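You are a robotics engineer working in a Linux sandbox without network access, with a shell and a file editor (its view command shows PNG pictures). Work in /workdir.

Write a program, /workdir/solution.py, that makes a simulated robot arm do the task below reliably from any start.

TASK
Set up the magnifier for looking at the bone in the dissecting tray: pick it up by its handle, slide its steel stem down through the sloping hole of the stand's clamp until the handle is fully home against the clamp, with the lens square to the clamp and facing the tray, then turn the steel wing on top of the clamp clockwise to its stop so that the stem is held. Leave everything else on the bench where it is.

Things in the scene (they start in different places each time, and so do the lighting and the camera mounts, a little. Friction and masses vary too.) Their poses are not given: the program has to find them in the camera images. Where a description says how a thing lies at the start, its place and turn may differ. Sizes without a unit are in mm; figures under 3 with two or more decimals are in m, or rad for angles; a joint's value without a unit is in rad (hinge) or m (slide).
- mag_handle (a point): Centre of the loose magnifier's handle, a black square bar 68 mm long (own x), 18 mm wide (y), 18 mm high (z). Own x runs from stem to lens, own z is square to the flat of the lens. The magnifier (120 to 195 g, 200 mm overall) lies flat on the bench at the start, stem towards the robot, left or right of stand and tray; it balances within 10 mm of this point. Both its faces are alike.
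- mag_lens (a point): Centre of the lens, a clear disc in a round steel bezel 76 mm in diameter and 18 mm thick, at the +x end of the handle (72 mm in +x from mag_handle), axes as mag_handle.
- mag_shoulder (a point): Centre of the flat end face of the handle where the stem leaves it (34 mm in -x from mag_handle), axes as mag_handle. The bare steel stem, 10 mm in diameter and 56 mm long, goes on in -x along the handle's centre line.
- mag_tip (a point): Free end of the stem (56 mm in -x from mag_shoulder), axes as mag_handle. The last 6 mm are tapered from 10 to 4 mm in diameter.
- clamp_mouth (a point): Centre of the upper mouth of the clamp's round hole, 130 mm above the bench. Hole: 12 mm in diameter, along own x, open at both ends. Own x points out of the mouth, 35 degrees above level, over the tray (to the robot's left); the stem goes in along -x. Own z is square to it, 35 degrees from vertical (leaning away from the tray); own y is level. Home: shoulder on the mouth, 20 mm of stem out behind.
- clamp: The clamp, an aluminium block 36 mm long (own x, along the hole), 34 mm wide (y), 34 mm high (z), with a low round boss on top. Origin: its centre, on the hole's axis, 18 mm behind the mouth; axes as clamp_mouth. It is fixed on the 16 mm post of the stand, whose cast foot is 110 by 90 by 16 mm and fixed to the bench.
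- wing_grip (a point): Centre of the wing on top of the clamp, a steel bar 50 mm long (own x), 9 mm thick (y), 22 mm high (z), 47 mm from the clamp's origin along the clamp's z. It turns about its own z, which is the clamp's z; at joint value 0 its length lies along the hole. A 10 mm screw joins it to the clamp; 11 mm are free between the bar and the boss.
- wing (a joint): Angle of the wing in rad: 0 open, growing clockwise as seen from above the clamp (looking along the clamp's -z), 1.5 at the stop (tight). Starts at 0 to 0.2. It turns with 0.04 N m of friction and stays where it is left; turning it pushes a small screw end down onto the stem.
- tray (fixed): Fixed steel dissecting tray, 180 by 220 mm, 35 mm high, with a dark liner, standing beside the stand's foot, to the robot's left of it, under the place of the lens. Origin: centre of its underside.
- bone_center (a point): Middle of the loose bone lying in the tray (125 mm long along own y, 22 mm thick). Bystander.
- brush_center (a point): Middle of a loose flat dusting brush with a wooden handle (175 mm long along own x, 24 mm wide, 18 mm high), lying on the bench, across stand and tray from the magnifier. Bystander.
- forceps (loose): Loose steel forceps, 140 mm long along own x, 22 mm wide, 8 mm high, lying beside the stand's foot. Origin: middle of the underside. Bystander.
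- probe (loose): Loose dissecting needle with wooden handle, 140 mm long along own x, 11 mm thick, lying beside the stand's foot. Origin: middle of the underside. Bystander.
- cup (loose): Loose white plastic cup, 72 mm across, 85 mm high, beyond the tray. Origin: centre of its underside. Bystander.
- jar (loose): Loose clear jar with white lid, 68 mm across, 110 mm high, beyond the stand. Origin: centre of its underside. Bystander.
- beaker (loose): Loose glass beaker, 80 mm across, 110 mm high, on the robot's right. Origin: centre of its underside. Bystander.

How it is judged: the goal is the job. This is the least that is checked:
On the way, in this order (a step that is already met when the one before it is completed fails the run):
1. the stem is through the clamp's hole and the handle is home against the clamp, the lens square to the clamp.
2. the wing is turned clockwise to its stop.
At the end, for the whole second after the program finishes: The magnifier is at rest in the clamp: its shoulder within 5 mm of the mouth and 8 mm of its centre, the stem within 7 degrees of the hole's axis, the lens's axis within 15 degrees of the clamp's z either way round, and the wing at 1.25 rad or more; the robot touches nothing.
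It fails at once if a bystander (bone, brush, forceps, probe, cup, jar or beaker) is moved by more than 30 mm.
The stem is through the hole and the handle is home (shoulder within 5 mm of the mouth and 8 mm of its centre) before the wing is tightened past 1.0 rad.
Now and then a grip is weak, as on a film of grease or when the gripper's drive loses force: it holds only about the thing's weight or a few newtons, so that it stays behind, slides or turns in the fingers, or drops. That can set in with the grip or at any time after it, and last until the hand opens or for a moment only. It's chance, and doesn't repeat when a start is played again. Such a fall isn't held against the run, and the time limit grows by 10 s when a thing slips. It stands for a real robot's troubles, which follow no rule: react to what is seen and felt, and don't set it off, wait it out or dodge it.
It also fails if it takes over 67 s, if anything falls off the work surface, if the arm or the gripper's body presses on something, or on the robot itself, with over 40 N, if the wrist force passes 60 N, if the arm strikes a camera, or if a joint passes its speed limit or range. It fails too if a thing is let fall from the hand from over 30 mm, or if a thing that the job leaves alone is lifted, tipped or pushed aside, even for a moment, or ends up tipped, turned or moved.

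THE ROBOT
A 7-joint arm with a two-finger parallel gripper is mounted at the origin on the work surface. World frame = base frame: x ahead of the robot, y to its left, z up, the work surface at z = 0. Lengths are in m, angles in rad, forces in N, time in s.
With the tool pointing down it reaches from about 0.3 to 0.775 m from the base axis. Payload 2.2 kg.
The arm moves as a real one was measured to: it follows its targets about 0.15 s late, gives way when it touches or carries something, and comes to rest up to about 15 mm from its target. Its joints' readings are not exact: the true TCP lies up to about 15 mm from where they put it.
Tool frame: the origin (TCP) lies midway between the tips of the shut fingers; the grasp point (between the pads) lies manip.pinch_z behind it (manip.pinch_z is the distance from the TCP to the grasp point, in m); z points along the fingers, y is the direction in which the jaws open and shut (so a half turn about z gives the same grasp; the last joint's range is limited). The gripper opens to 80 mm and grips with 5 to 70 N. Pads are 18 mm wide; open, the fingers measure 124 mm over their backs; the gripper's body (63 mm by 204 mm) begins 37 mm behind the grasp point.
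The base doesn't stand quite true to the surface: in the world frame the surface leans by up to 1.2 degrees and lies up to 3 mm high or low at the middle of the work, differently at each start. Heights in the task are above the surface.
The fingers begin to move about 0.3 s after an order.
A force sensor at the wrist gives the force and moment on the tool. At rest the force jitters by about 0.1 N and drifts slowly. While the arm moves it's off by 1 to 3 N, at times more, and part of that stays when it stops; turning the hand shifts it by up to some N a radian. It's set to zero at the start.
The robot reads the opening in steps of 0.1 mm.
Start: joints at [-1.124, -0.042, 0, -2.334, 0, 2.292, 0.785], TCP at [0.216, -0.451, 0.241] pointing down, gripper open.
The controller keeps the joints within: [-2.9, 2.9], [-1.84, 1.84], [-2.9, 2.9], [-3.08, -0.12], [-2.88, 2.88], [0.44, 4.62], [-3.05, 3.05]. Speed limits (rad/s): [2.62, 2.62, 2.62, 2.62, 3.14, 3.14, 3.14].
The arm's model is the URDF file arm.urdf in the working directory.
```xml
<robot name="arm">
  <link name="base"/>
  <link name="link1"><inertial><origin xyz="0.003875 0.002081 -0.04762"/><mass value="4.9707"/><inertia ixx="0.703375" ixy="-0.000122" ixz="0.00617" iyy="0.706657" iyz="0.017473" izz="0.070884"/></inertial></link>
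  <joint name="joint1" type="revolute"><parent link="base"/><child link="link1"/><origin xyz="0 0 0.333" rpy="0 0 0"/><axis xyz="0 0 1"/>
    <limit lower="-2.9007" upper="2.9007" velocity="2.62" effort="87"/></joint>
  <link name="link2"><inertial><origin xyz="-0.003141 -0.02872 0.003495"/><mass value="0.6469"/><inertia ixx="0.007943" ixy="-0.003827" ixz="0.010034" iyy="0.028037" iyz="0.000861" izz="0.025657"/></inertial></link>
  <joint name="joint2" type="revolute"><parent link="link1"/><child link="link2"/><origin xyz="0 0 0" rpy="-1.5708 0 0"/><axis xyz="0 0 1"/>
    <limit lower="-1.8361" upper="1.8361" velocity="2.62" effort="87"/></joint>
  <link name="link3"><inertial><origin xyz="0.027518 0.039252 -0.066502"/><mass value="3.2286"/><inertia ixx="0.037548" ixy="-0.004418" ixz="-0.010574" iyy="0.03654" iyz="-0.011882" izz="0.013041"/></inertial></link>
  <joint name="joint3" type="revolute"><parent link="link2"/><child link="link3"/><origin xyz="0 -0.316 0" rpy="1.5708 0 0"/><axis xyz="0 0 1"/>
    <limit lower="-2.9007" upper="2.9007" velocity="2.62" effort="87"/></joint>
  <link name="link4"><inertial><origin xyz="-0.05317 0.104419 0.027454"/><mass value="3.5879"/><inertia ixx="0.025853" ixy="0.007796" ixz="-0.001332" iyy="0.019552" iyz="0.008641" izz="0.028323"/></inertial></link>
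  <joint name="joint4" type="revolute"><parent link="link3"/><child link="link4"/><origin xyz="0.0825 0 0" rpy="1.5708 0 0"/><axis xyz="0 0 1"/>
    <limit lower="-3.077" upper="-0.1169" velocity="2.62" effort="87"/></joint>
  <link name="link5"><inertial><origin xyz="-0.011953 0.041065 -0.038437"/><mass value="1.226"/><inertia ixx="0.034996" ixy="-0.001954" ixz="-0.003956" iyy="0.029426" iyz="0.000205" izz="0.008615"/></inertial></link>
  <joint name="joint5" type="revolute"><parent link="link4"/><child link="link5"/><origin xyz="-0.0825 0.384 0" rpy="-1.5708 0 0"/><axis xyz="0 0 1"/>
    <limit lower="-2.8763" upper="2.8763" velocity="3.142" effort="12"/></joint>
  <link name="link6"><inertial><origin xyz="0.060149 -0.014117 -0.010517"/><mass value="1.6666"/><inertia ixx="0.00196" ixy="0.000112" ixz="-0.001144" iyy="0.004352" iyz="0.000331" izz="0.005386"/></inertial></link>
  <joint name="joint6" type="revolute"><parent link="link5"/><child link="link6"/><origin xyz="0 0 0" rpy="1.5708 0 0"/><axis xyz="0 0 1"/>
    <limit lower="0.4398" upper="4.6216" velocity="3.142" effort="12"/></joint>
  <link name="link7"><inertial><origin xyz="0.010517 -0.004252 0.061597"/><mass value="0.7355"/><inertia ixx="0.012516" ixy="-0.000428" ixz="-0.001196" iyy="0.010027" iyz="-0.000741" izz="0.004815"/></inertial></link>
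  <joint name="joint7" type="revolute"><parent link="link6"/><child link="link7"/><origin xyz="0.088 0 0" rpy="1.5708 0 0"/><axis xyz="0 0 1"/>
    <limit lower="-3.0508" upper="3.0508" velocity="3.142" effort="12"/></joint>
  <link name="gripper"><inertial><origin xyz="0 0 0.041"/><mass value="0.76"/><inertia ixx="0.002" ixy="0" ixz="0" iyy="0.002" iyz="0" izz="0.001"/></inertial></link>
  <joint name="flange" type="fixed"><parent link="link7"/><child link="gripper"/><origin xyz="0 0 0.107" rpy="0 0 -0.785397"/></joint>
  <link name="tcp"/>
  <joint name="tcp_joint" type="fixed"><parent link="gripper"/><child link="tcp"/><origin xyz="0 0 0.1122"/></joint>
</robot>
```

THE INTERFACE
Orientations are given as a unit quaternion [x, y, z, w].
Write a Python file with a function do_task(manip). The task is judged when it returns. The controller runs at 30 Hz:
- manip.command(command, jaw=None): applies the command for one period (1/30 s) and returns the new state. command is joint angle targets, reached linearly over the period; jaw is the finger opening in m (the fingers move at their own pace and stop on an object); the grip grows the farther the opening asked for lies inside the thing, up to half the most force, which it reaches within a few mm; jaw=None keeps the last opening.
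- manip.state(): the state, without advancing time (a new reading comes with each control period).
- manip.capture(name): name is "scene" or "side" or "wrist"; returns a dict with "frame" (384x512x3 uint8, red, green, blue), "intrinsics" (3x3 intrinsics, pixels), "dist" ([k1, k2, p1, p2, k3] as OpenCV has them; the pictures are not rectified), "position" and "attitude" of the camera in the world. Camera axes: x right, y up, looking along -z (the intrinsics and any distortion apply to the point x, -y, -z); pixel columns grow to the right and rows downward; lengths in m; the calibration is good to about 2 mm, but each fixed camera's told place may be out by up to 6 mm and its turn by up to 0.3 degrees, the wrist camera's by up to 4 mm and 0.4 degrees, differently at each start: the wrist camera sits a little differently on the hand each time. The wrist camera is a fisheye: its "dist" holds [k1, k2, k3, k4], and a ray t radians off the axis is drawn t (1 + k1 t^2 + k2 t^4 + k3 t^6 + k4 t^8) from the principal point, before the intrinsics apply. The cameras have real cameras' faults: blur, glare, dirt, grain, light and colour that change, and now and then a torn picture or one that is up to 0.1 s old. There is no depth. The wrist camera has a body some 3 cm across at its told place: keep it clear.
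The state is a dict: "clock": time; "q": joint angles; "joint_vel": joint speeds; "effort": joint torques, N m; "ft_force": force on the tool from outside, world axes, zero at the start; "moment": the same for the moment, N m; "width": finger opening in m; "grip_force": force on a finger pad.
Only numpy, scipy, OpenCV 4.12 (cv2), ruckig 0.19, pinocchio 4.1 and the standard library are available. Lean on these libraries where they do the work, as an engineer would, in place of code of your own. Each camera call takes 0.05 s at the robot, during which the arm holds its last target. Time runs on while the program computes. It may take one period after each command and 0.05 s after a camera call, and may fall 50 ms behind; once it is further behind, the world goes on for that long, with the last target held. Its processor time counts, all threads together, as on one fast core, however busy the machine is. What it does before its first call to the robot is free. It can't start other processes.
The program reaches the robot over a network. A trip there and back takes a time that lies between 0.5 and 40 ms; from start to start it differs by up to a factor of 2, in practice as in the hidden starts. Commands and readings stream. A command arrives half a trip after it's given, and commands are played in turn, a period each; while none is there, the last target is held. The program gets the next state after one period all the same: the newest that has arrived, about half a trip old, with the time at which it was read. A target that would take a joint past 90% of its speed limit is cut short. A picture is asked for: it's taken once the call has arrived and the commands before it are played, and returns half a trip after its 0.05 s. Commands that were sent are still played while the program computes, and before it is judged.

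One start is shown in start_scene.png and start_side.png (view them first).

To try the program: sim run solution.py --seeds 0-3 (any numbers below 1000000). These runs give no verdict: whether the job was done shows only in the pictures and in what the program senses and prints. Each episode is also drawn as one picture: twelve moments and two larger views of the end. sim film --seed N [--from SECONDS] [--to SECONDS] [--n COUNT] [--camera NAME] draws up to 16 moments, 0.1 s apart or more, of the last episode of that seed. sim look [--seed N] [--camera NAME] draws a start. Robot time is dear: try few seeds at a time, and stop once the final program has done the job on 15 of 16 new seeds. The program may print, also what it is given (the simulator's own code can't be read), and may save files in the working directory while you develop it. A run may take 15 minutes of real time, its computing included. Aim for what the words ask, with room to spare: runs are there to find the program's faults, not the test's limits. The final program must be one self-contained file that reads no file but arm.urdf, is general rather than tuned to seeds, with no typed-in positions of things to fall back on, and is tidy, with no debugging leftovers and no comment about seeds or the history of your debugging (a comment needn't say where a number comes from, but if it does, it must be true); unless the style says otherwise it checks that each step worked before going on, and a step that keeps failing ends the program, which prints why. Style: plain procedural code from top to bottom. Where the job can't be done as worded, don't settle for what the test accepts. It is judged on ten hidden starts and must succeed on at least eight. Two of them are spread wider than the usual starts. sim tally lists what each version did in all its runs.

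```bash
cd /workdir; ls -la; sim --help; nproc; python3 -V
```

View /workdir/start_scene.png

View /workdir/start_side.png

```text
total 584
drwxr-xr-x  3 agent agent   4096 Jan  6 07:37 .
drwxr-xr-x 23 root  root    4096 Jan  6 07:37 ..
-rw-r--r--  1 agent agent   3568 Jan  1  1970 arm.urdf
drwxr-xr-x  2 agent agent   4096 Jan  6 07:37 pics
-rw-r--r--  1 agent agent 344650 Jan  1  1970 start_scene.png
-rw-r--r--  1 agent agent 232414 Jan  1  1970 start_side.png
usage: sim [-h] {run,look,film,tally} ...

positional arguments:
  {run,look,film,tally}

options:
  -h, --help            show this help message and exit
4
Python 3.13.15
```

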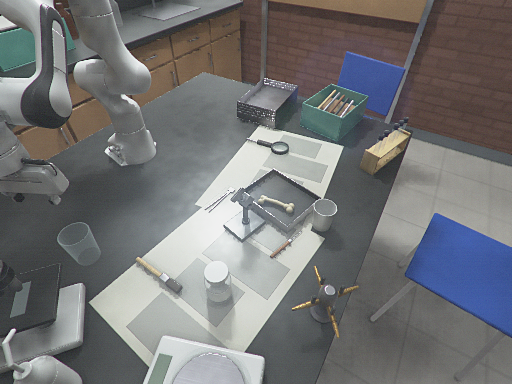

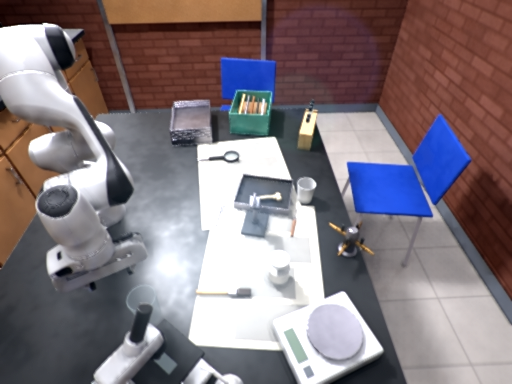

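```bash
cd /workdir; cat arm.urdf | tail -12; for c in run look film tally; do sim $c --help; done; ls pics; python3 -c "import matplotlib; print(matplotlib.__version__)"; pip list 2>/dev/null; sim tally
```

```text
    <limit lower="-2.8763" upper="2.8763" velocity="3.142" effort="12"/></joint>
  <link name="link6"><inertial><origin xyz="0.060149 -0.014117 -0.010517"/><mass value="1.6666"/><inertia ixx="0.00196" ixy="0.000112" ixz="-0.001144" iyy="0.004352" iyz="0.000331" izz="0.005386"/></inertial></link>
  <joint name="joint6" type="revolute"><parent link="link5"/><child link="link6"/><origin xyz="0 0 0" rpy="1.5708 0 0"/><axis xyz="0 0 1"/>
    <limit lower="0.4398" upper="4.6216" velocity="3.142" effort="12"/></joint>
  <link name="link7"><inertial><origin xyz="0.010517 -0.004252 0.061597"/><mass value="0.7355"/><inertia ixx="0.012516" ixy="-0.000428" ixz="-0.001196" iyy="0.010027" iyz="-0.000741" izz="0.004815"/></inertial></link>
  <joint name="joint7" type="revolute"><parent link="link6"/><child link="link7"/><origin xyz="0.088 0 0" rpy="1.5708 0 0"/><axis xyz="0 0 1"/>
    <limit lower="-3.0508" upper="3.0508" velocity="3.142" effort="12"/></joint>
  <link name="gripper"><inertial><origin xyz="0 0 0.041"/><mass value="0.76"/><inertia ixx="0.002" ixy="0" ixz="0" iyy="0.002" iyz="0" izz="0.001"/></inertial></link>
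  <joint name="flange" type="fixed"><parent link="link7"/><child link="gripper"/><origin xyz="0 0 0.107" rpy="0 0 -0.785397"/></joint>
  <link name="tcp"/>
  <joint name="tcp_joint" type="fixed"><parent link="gripper"/><child link="tcp"/><origin xyz="0 0 0.1122"/></joint>
</robot>usage: sim run [-h] [--seeds SEEDS] [--film] program

positional arguments:
  program

options:
  -h, --help     show this help message and exit
  --seeds SEEDS
  --film
usage: sim look [-h] [--seed SEED] [--camera CAMERA]

options:
  -h, --help       show this help message and exit
  --seed SEED
  --camera CAMERA
usage: sim film [-h] [--seed SEED] [--from START] [--to STOP] [--n N]
                [--camera CAMERA]

options:
  -h, --help       show this help message and exit
  --seed SEED
  --from START
  --to STOP
  --n N
  --camera CAMERA
usage: sim tally [-h] [program]

positional arguments:
  program

options:
  -h, --help  show this help message and exit
no runs yet
Traceback (most recent call last):
  File "<string>", line 1, in <module>
    import matplotlib; print(matplotlib.__version__)
    ^^^^^^^^^^^^^^^^^
ModuleNotFoundError: No module named 'matplotlib'
```

```bash
cd /workdir; for s in 1 2 3 4 5 6; do sim look --seed $s --camera scene; sim look --seed $s --camera side; done; sim look --seed 1 --camera wrist; sim look --seed 1; ls pics
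```

```text
picture: /workdir/pics/look_1.png
picture: /workdir/pics/look_2.png
picture: /workdir/pics/look_3.png
picture: /workdir/pics/look_4.png
picture: /workdir/pics/look_5.png
picture: /workdir/pics/look_6.png
picture: /workdir/pics/look_7.png
picture: /workdir/pics/look_8.png
picture: /workdir/pics/look_9.png
picture: /workdir/pics/look_10.png
picture: /workdir/pics/look_11.png
picture: /workdir/pics/look_12.png
picture: /workdir/pics/look_13.png
picture: /workdir/pics/look_14.png
look_1.png
look_10.png
look_11.png
look_12.png
look_13.png
look_14.png
look_2.png
look_3.png
look_4.png
look_5.png
look_6.png
look_7.png
look_8.png
look_9.png
```

```bash
cd /workdir; python3 -c "
import cv2,numpy as np
im=[cv2.imread(f'pics/look_{i}.png') for i in range(1,15)]
print([i.shape for i in im])
cv2.imwrite('m1.png',np.vstack([np.hstack(im[0:12:2][:3]),np.hstack(im[0:12:2][3:])]))
cv2.imwrite('m2.png',np.vstack([np.hstack(im[1:12:2][:3]),np.hstack(im[1:12:2][3:])]))
"
```

View /workdir/m1.png

View /workdir/m2.png

View /workdir/pics/look_13.png

```text
[(384, 512, 3), (384, 512, 3), (384, 512, 3), (384, 512, 3), (384, 512, 3), (384, 512, 3), (384, 512, 3), (384, 512, 3), (384, 512, 3), (384, 512, 3), (384, 512, 3), (384, 512, 3), (384, 512, 3), (384, 512, 3)]
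```

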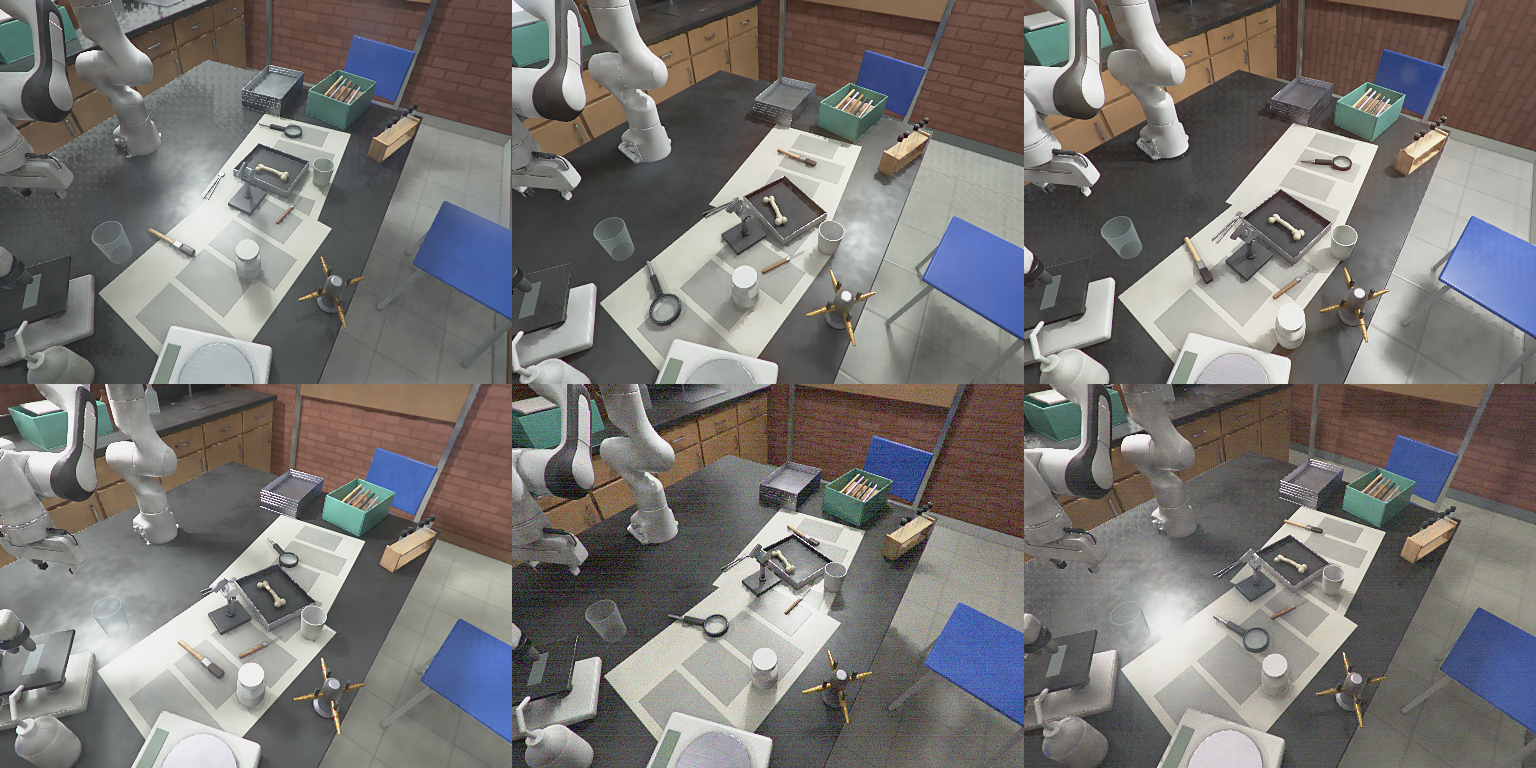

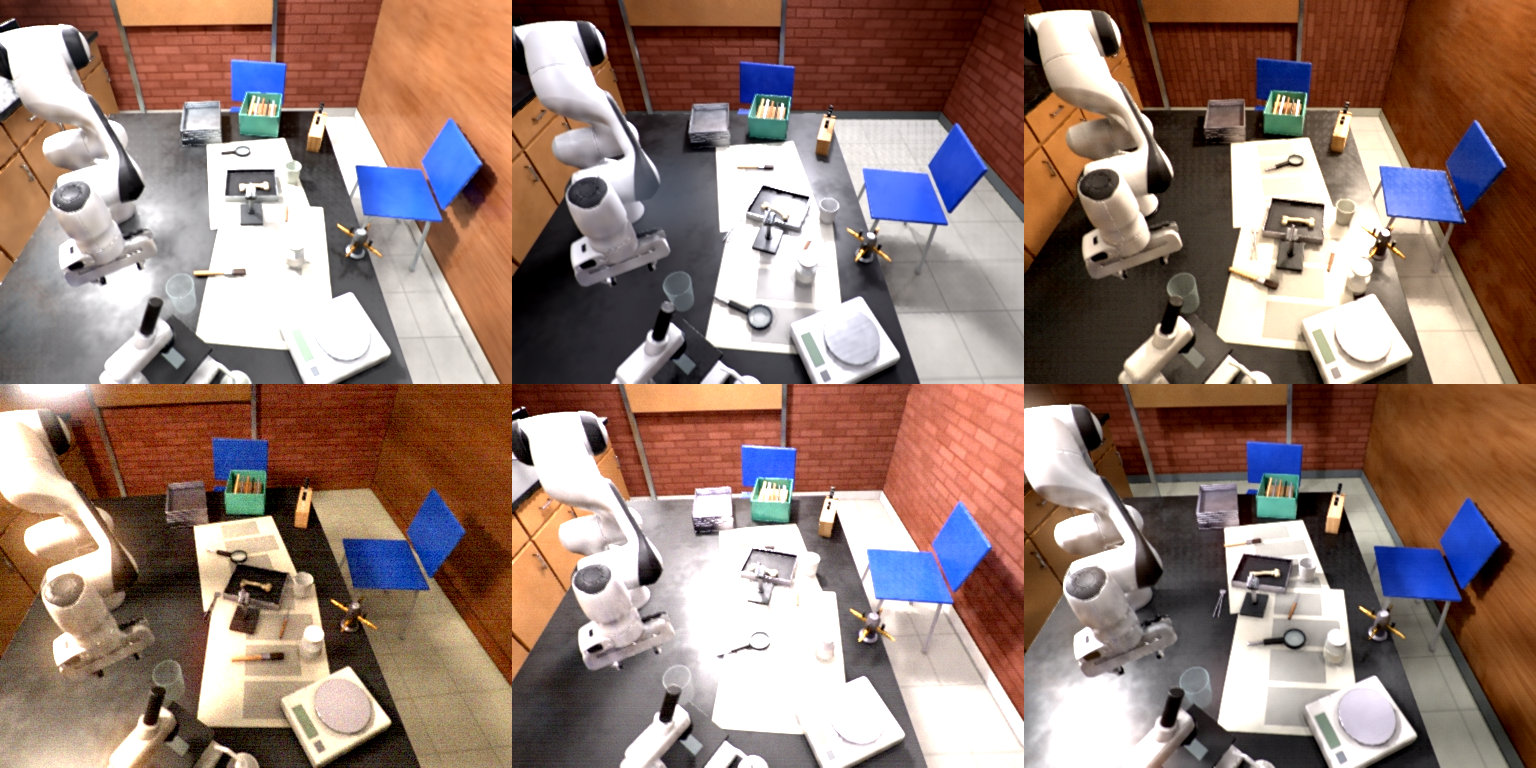

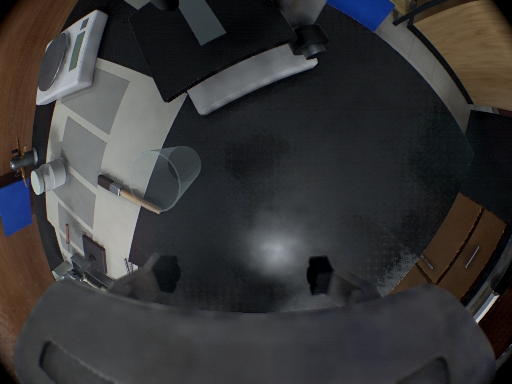

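```bash
cd /workdir; mkdir -p d; cat > ex1.py <<'EOF'
import numpy as np, cv2, pickle, pinocchio as pin, time, os
from scipy.spatial.transform import Rotation as Rot
model=pin.buildModelFromUrdf('arm.urdf'); data=model.createData(); FID=model.getFrameId('tcp')
def fk(q):
    pin.framesForwardKinematics(model,data,np.asarray(q,float)); return data.oMf[FID].homogeneous.copy()
QN=np.array([0,0,0,-2.2,0,2.2,0.785])
def ik(T,q):
    q=np.array(q,float)
    for i in range(60):
        M=fk(q); e=np.r_[T[:3,3]-M[:3,3],pin.log3(T[:3,:3]@M[:3,:3].T)]
        if np.abs(e).max()<1e-6: break
        J=pin.computeFrameJacobian(model,data,q,FID,pin.LOCAL_WORLD_ALIGNED)
        dq=J.T@np.linalg.solve(J@J.T+1e-5*np.eye(6),e); q+=dq*min(1,0.3/np.abs(dq).max())
    return q
def down(p,yaw):
    T=np.eye(4); T[:3,:3]=Rot.from_euler('z',yaw).as_matrix()@np.diag([1,-1,-1]); T[:3,3]=p; return T
def do_task(manip):
    print('pinch',manip.pinch_z,[a for a in dir(manip) if a[0]!='_'])
    s=manip.state(); print(s); q=np.array(s['q']); print(fk(q))
    rec=[];log=[]
    def cap(n):
        c=manip.capture(n); s=manip.state(); rec.append((n,c,s,fk(s['q']))); return c
    for n in ['scene','side','wrist']:
        c=cap(n); print(n,{k:v for k,v in c.items() if k!='frame'})
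    def go(T,t):
        nonlocal q
        q1=ik(T,q); N=int(t*30)
        for i in range(1,N+1):
            u=i/N; u=u**3*(10-15*u+6*u*u); log.append((q+(q1-q)*u,manip.command(q+(q1-q)*u)))
        q=q1
        for i in range(20): log.append((q,manip.command(q)))
        print(np.round(q,2),np.round(fk(log[-1][1]['q'])[:3,3]-T[:3,3],4),np.round(log[-1][1]['ft_force'],2))
    go(down([0.42,-0.2,0.3],0),2); cap('wrist')
    go(down([0.45,0.05,0.3],0),1.2); cap('wrist');cap('scene');cap('side')
    go(down([0.45,0.25,0.3],0),1.2); cap('wrist')
    go(down([0.5,0.15,0.25],-np.pi/2),2); cap('wrist')
    go(down([0.5,0.05,0.22],-np.pi/2),1); cap('wrist')
    for i in range(40): log.append((q,manip.command(q,0.018)))
    cap('wrist')
    pickle.dump((rec,log),open(f'd/ex1_{int(time.time())}.pkl','wb'))
EOF
sim run ex1.py --seeds 2; ls d
```

```text
seed 2: ran (14.3 s)
  peaks (forces smoothed over 0.04 s; joint_speed as a share of its limit): {'wrist_N': 1.98, 'joint_speed': 0.43}
  printed:
    pinch 0.0088 ['Unreachable', 'capture', 'command', 'pinch_z', 'state']
    {'clock': 0.0, 'q': array([-1.12408801e+00, -3.76617856e-02,  1.06633975e-04, -2.33358963e+00,
           -1.45879666e-05,  2.29258050e+00,  7.85401878e-01]), 'joint_vel': array([ 1.21195180e-03,  1.46957817e-03,  1.32215168e-03, -5.82124075e-04,
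            1.16846809e-03,  7.53411106e-05,  2.48672422e-04]), 'effort': array([ -0.27978564, -27.36019885,  -0.31285607,  21.25876885,
             0.47827194,   2.39004165,  -0.05906562]), 'ft_force': array([0., 0., 0.]), 'moment': array([ 0.00052578,  0.00274305, -0.00149397]), 'grip_force': 0.0, 'width': 0.080484}
    [[ 4.32097417e-01 -9.01825765e-01 -1.45324864e-03  2.16012883e-01]
     [-9.01820724e-01 -4.32099861e-01  3.01543506e-03 -4.50837528e-01]
     [-3.34734556e-03  7.60803818e-06 -9.99994398e-01  2.39451138e-01]
     [ 0.00000000e+00  0.00000000e+00  0.00000000e+00  1.00000000e+00]]
    scene {'intrinsics': array([[293.384,   0.   , 256.524],
           [  0.   , 293.432, 185.292],
           [  0.   ,   0.   ,   1.   ]]), 'dist': array([-3.283e-02,  3.659e-02, -2.300e-04,  3.000e-05, -1.260e-02]), 'position': array([ 0.90512568, -0.57726013,  0.7373664 ]), 'attitude': array([0.38319629, 0.10011646, 0.2580477 , 0.88121999])}
    side {'intrinsics': array([[313.136,   0.   , 255.148],
           [  0.   , 312.776, 190.724],
           [  0.   ,   0.   ,   1.   ]]), 'dist': array([-0.05472,  0.0615 ,  0.0004 ,  0.00075, -0.02051]), 'position': array([ 0.52765533, -0.87564844,  0.9075762 ]), 'attitude': array([ 0.40608684, -0.01660015, -0.00875502,  0.91364176])}
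    wrist {'intrinsics': array([[197.3504,   0.    , 255.1832],
           [  0.    , 197.344 , 199.404 ],
           [  0.    ,   0.    ,   1.    ]]), 'dist': array([-2.257e-02,  2.700e-03, -1.720e-03, -2.000e-05]), 'position': array([ 0.24374617, -0.52000263,  0.33112261]), 'attitude': array([ 0.03899973, -0.17187438,  0.96003528, -0.21741774])}
    [-0.74 -0.23  0.29 -2.37  0.08  2.14  0.28] [ 0.0055 -0.0057 -0.0038] [-0.11  0.11 -0.03]
    [-0.53 -0.32  0.61 -2.4   0.22  2.13  0.73] [ 0.0054 -0.0002 -0.003 ] [0.39 0.19 0.09]
    [-0.47 -0.13  0.95 -2.21  0.13  2.13  1.2 ] [-0.0012 -0.0001 -0.0029] [-0.08 -0.05  0.03]
    [-0.68  0.01  0.98 -2.25 -0.01  2.26  2.66] [-0.0035  0.0001  0.0004] [-0.13 -0.28 -0.07]
    [-0.79 -0.    0.89 -2.35  0.    2.35  2.46] [-0.0018  0.0007 -0.0014] [-0.2  -0.31  0.17]
seed 2 drawn, picture: /workdir/pics/film_1_2.png
1 run
ex1_1799221137.pkl
```

```bash
cd /workdir; cat > v1.py <<'EOF'
import pickle,glob,cv2,numpy as np
from scipy.spatial.transform import Rotation as Rot
np.set_printoptions(precision=4,suppress=True)
rec,log=pickle.load(open(sorted(glob.glob('d/ex1*'))[-1],'rb'))
ims=[]
for n,c,s,T in rec:
    if n=='wrist':
        C=np.eye(4);C[:3,:3]=Rot.from_quat(c['attitude']).as_matrix();C[:3,3]=c['position']
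        X=np.linalg.inv(T)@C; print(X[:3].ravel())
        ims.append(cv2.resize(c['frame'][...,::-1],None,fx=1.5,fy=1.5,interpolation=cv2.INTER_CUBIC))
cv2.imwrite('m1.png',np.vstack([np.hstack(ims[1:3]),np.hstack(ims[3:5]),np.hstack(ims[5:7])]))
print([ (round(s['clock'],2),round(s['width'],4)) for _,s in log[-40:]])
EOF
python3 v1.py
```

View /workdir/m1.png

View /workdir/pics/film_1_2.png

```text
[-0.0013  0.939   0.3438  0.0741  1.      0.0013  0.0003  0.0049 -0.0001
  0.3438 -0.939  -0.0919]
[-0.0014  0.939   0.3438  0.0741  1.      0.0013  0.0003  0.0049 -0.0001
  0.3438 -0.939  -0.0919]
[-0.0014  0.939   0.3438  0.0741  1.      0.0013  0.0003  0.0049 -0.0001
  0.3438 -0.939  -0.0919]
[-0.0014  0.939   0.3438  0.0741  1.      0.0013  0.0003  0.0049 -0.0001
  0.3438 -0.939  -0.0919]
[-0.0013  0.939   0.3438  0.0741  1.      0.0013  0.0003  0.0049 -0.0001
  0.3438 -0.939  -0.0919]
[-0.0014  0.939   0.3438  0.0741  1.      0.0013  0.0003  0.0049 -0.0001
  0.3438 -0.939  -0.0919]
[-0.0013  0.939   0.3438  0.0741  1.      0.0013  0.0004  0.0049 -0.0001
  0.3438 -0.939  -0.0919]
[(11.6, 0.0805), (11.63, 0.0805), (11.67, 0.0805), (11.7, 0.0805), (11.73, 0.0805), (11.77, 0.0805), (11.8, 0.0805), (11.83, 0.0805), (11.87, 0.0805), (11.9, 0.0805), (11.93, 0.0793), (11.97, 0.0771), (12.0, 0.0743), (12.03, 0.0713), (12.07, 0.0681), (12.1, 0.0648), (12.13, 0.0614), (12.17, 0.0581), (12.2, 0.0548), (12.23, 0.0515), (12.27, 0.0482), (12.3, 0.0448), (12.33, 0.0415), (12.37, 0.0382), (12.4, 0.0349), (12.43, 0.0315), (12.47, 0.0282), (12.5, 0.0249), (12.53, 0.0217), (12.57, 0.0198), (12.6, 0.0189), (12.63, 0.0185), (12.67, 0.0182), (12.7, 0.0181), (12.73, 0.018), (12.77, 0.018), (12.8, 0.018), (12.83, 0.018), (12.87, 0.018), (12.9, 0.018)]
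```

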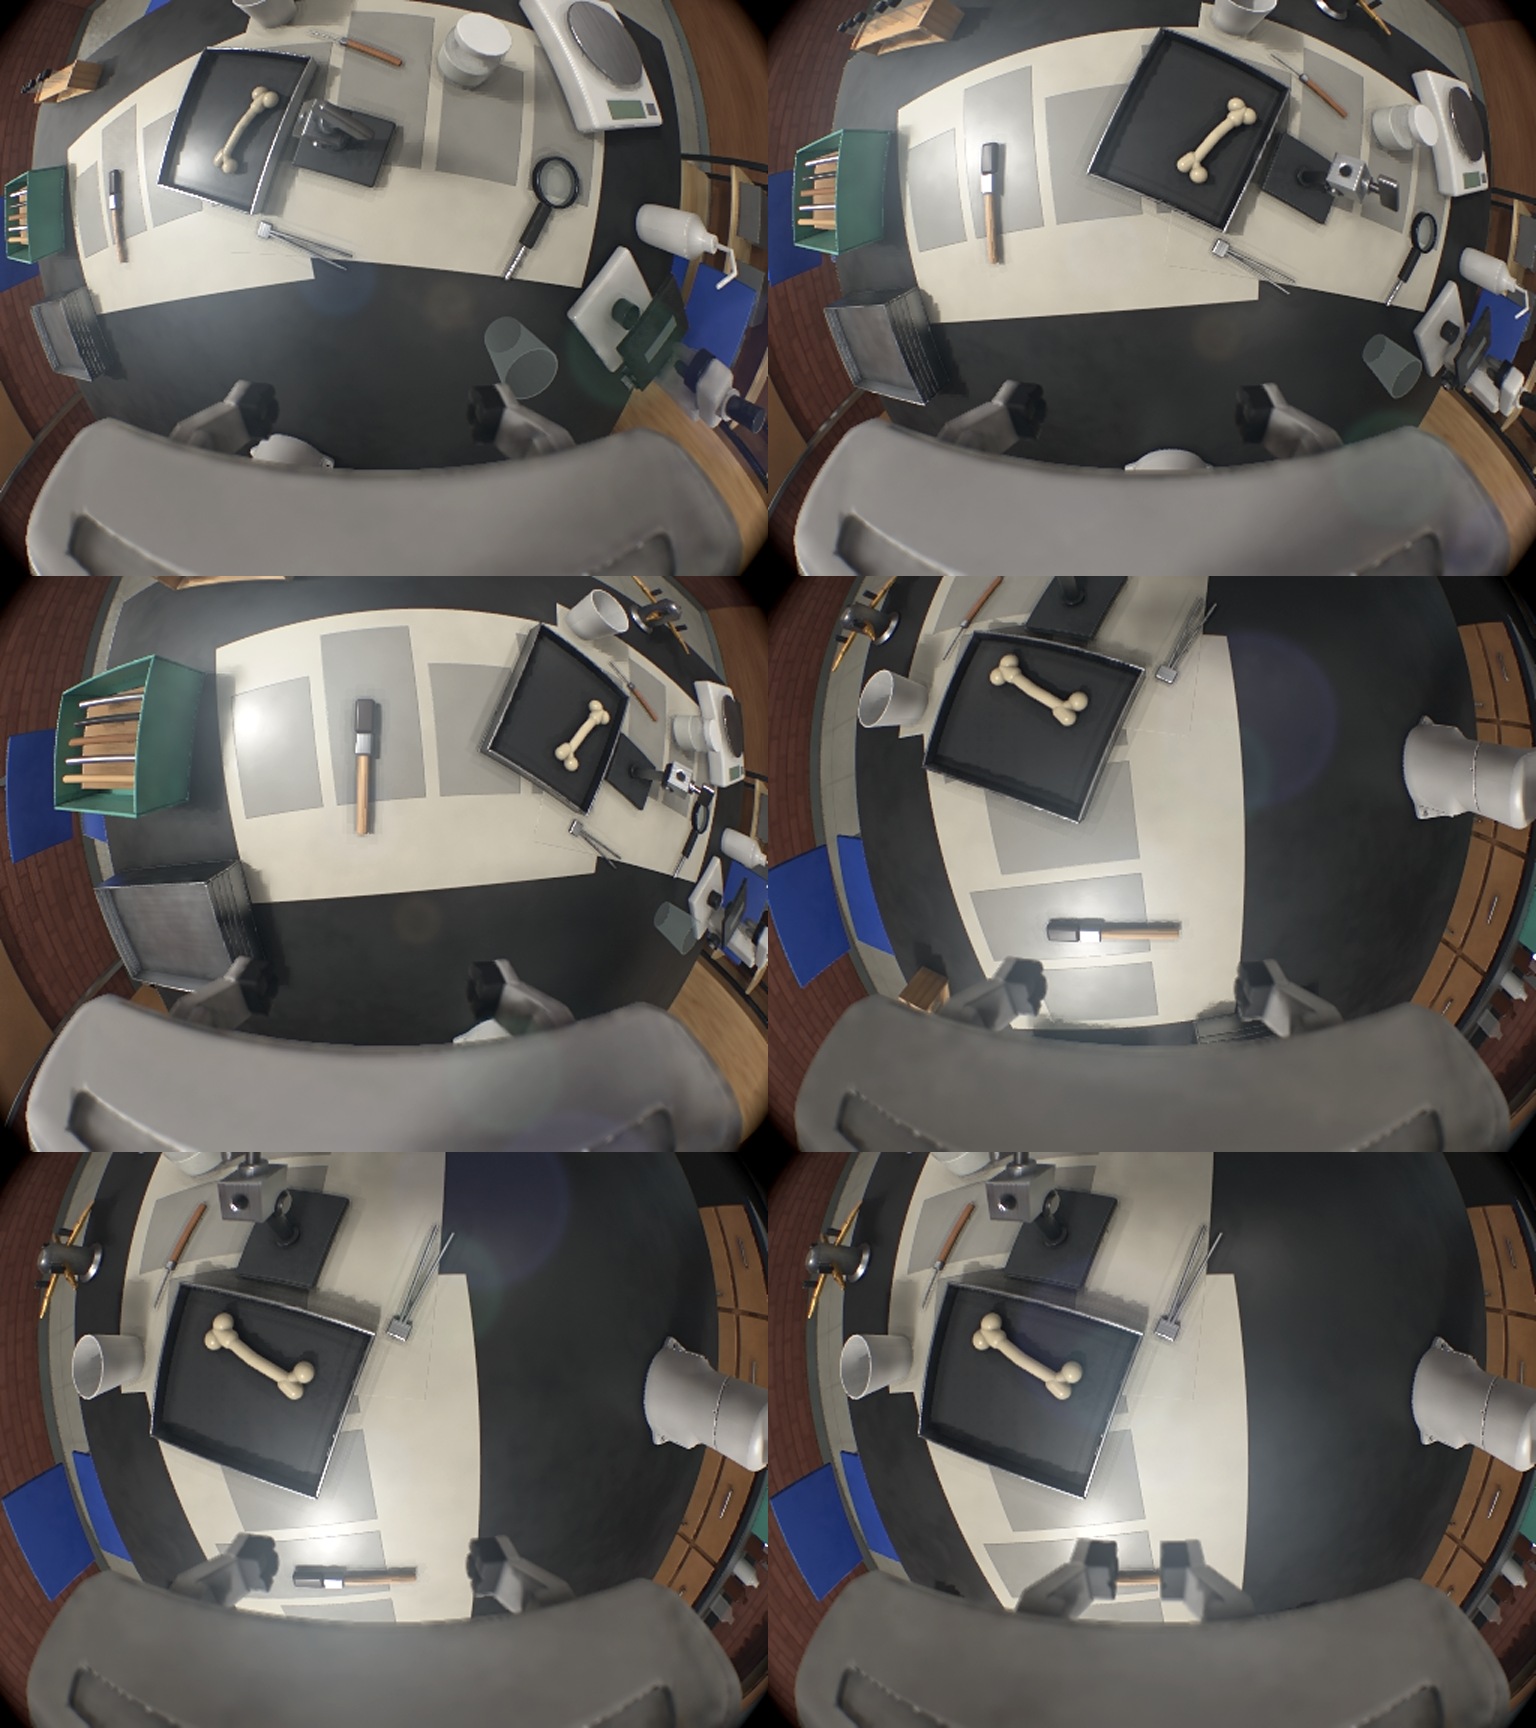

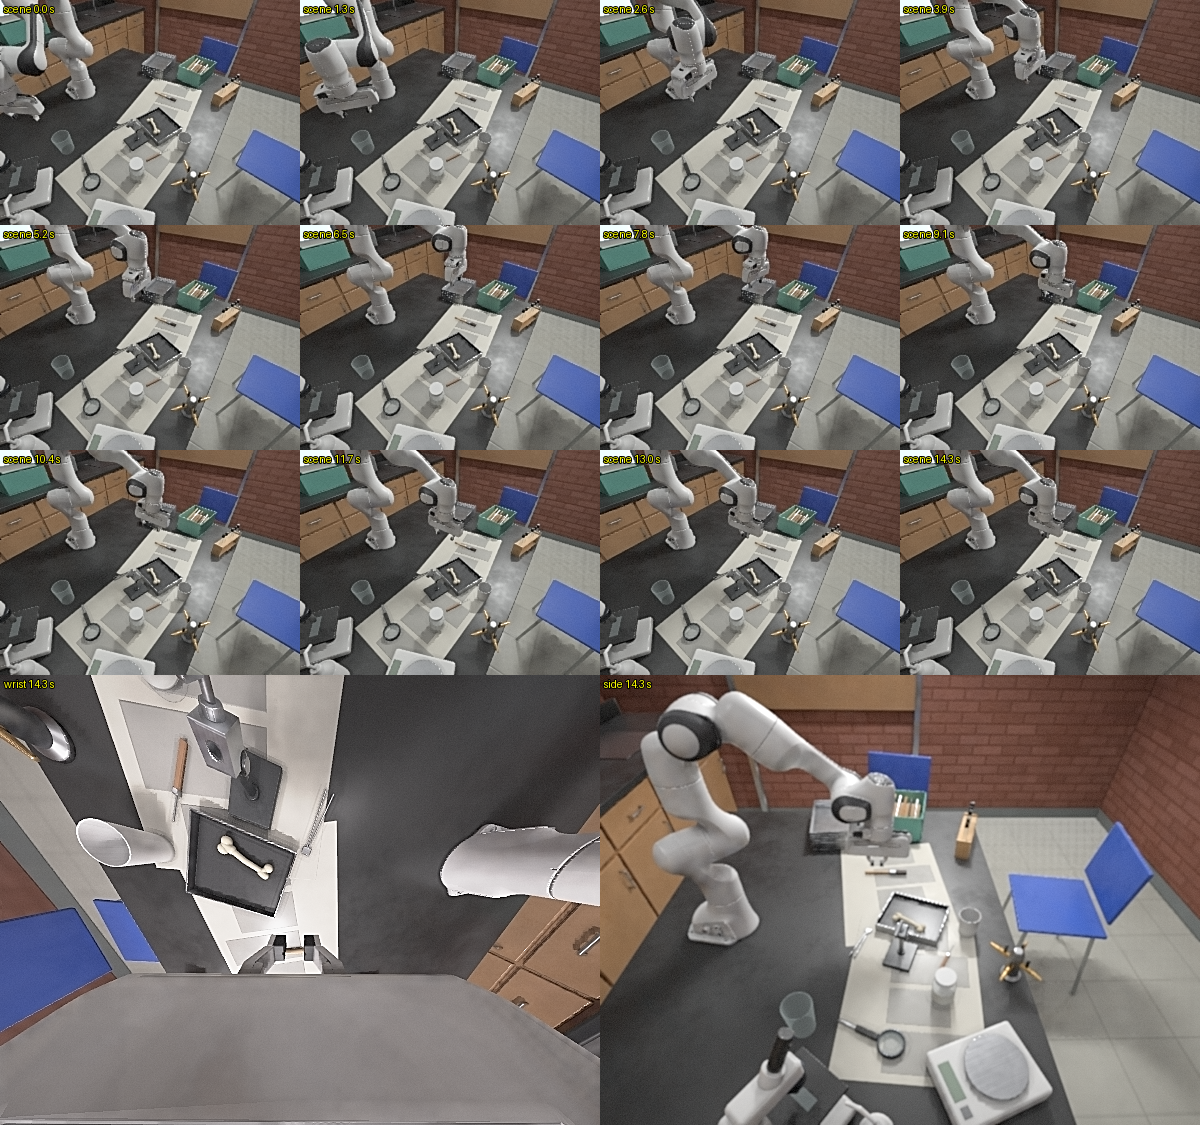

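```bash
cd /workdir; cat > lib0.py <<'EOF'
import pickle,glob,cv2,numpy as np
from scipy.spatial.transform import Rotation as Rot
np.set_printoptions(precision=4,suppress=True,linewidth=170)
def mkview(n,c):
    C=np.eye(4);C[:3,:3]=Rot.from_quat(c['attitude']).as_matrix()@np.diag([1,-1,-1]);C[:3,3]=c['position']
    return dict(img=c['frame'],K=c['intrinsics'],d=c['dist'],T=C,fish=n=='wrist')
def project(v,P):
    p=(P-v['T'][:3,3])@v['T'][:3,:3]; d=v['d']
    if v['fish']:
        r=np.hypot(p[...,0],p[...,1])+1e-12; t=np.arctan2(r,p[...,2]); t2=t*t
        s=t*(1+t2*(d[0]+t2*(d[1]+t2*(d[2]+t2*d[3]))))/r; x,y=p[...,0]*s,p[...,1]*s
    else:
        x,y=p[...,0]/p[...,2],p[...,1]/p[...,2]; r2=x*x+y*y; s=1+r2*(d[0]+r2*(d[1]+r2*d[4])); x,y=x*s,y*s
    K=v['K']; return np.stack([K[0,0]*x+K[0,2],K[1,1]*y+K[1,2]],-1)
def ortho(v,z,x0,x1,y0,y1,res):
    X,Y=np.meshgrid(np.arange(x0,x1,res),np.arange(y1,y0,-res))
    uv=project(v,np.stack([X,Y,X*0+z],-1)).astype(np.float32)
    return cv2.remap(v['img'],uv[...,0],uv[...,1],cv2.INTER_CUBIC)
EOF
cat > v2.py <<'EOF'
from lib0 import *
rec,log=pickle.load(open(sorted(glob.glob('d/ex1*'))[-1],'rb'))
V=[mkview(n,c) for n,c,s,T in rec]
o=[ortho(V[i],0.016,0.25,0.85,-0.5,0.55,0.0015)[...,::-1] for i in [0,1,3,4,7,9]]
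cv2.imwrite('m1.png',np.vstack([np.hstack(o[:3]),np.hstack(o[3:])]))
for k in list(range(60,135,4)): print(k,round(log[k][1]['clock'],3),(log[k][0]-log[k][1]['q'])*1000, log[k][1]['ft_force'])
a=V[9]['img'][0:130,110:260,::-1]; b=V[4]['img'][60:190,310:460,::-1];c=V[3]['img'][30:160,150:300,::-1];d=V[3]['img'][80:210,300:450,::-1]
z=lambda a:cv2.resize(a,None,fx=5,fy=5,interpolation=cv2.INTER_CUBIC)
cv2.imwrite('m2.png',np.vstack([np.hstack([z(a),z(b)]),np.hstack([z(c),z(d)])]))
EOF
python3 v2.py
```

View /workdir/m1.png

View /workdir/m2.png

```text
60 2.267 [  2.6103 -22.612   -2.3945  -9.808   23.5723 -23.5156 -38.7216] [0.3007 0.4127 0.0577]
64 2.4 [  2.0358 -22.0533  -2.5668  -9.1606  23.5649 -23.406  -29.7107] [-0.1961  0.3473  0.1678]
68 2.533 [  2.0434 -22.069   -2.555   -8.9557  23.5674 -23.4182 -26.9947] [-0.1183  0.2882 -0.0094]
72 2.667 [  2.0413 -22.0576  -2.5624  -8.9604  23.5754 -23.4024 -26.2726] [-0.1902  0.1139 -0.0843]
76 2.8 [  2.0561 -22.0633  -2.5614  -8.9442  23.5673 -23.4068 -26.0875] [-0.1642  0.1765 -0.0188]
80 3.025 [  2.0728 -22.07    -2.4949  -8.9537  23.5966 -23.4086 -25.9478] [ 0.015   0.0391 -0.1535]
84 3.158 [  6.6623 -23.9316   4.381   -9.6838  26.5084 -23.7604 -16.3989] [-0.0141  0.1218  0.0461]
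88 3.292 [ 23.4813 -31.07    28.7912 -12.4847  34.9892 -25.0898  20.3121] [-0.2495 -1.3052 -0.2625]
92 3.425 [ 45.4178 -43.2803  59.4411 -17.5873  41.0417 -26.8327  85.8885] [-1.2778 -1.7568  0.1817]
96 3.558 [ 58.9307 -55.0094  80.1221 -24.2584  46.1703 -26.666  132.1636] [ 0.813  -0.7461 -0.404 ]
100 3.692 [ 58.6449 -61.4019  83.6319 -30.3241  50.2889 -24.2267 140.7457] [ 0.12   -1.8336  1.0798]
104 3.825 [ 47.6542 -59.2952  71.323  -30.5472  49.1115 -22.2892 122.9379] [0.565  0.849  0.8026]
108 3.958 [ 30.0483 -49.1208  47.0219 -24.697   42.0535 -21.545   87.5219] [1.1499 1.8024 0.1727]
112 4.092 [ 11.124  -34.6127  18.5043 -15.821   31.8869 -21.7192  46.0991] [ 0.6194  0.9429 -0.6623]
116 4.225 [ -0.3842 -22.2016  -1.0123  -8.1652  23.8666 -21.8012  17.5083] [-0.3799  1.6839  0.0043]
120 4.358 [ -1.0898 -18.2439  -3.5854  -5.1752  21.177  -21.7881  12.8601] [ 0.1066  0.0614 -0.178 ]
124 4.492 [ -1.0886 -18.2379  -3.584   -4.608   20.4446 -21.7937  12.576 ] [0.252  0.2762 0.1842]
128 4.625 [ -1.0896 -18.2421  -3.5853  -4.586   20.2844 -21.8004  12.4424] [0.2917 0.1431 0.1456]
132 4.758 [ -1.1    -18.2407  -3.5891  -4.5826  20.2661 -21.793   12.4076] [0.2616 0.1208 0.1103]
```

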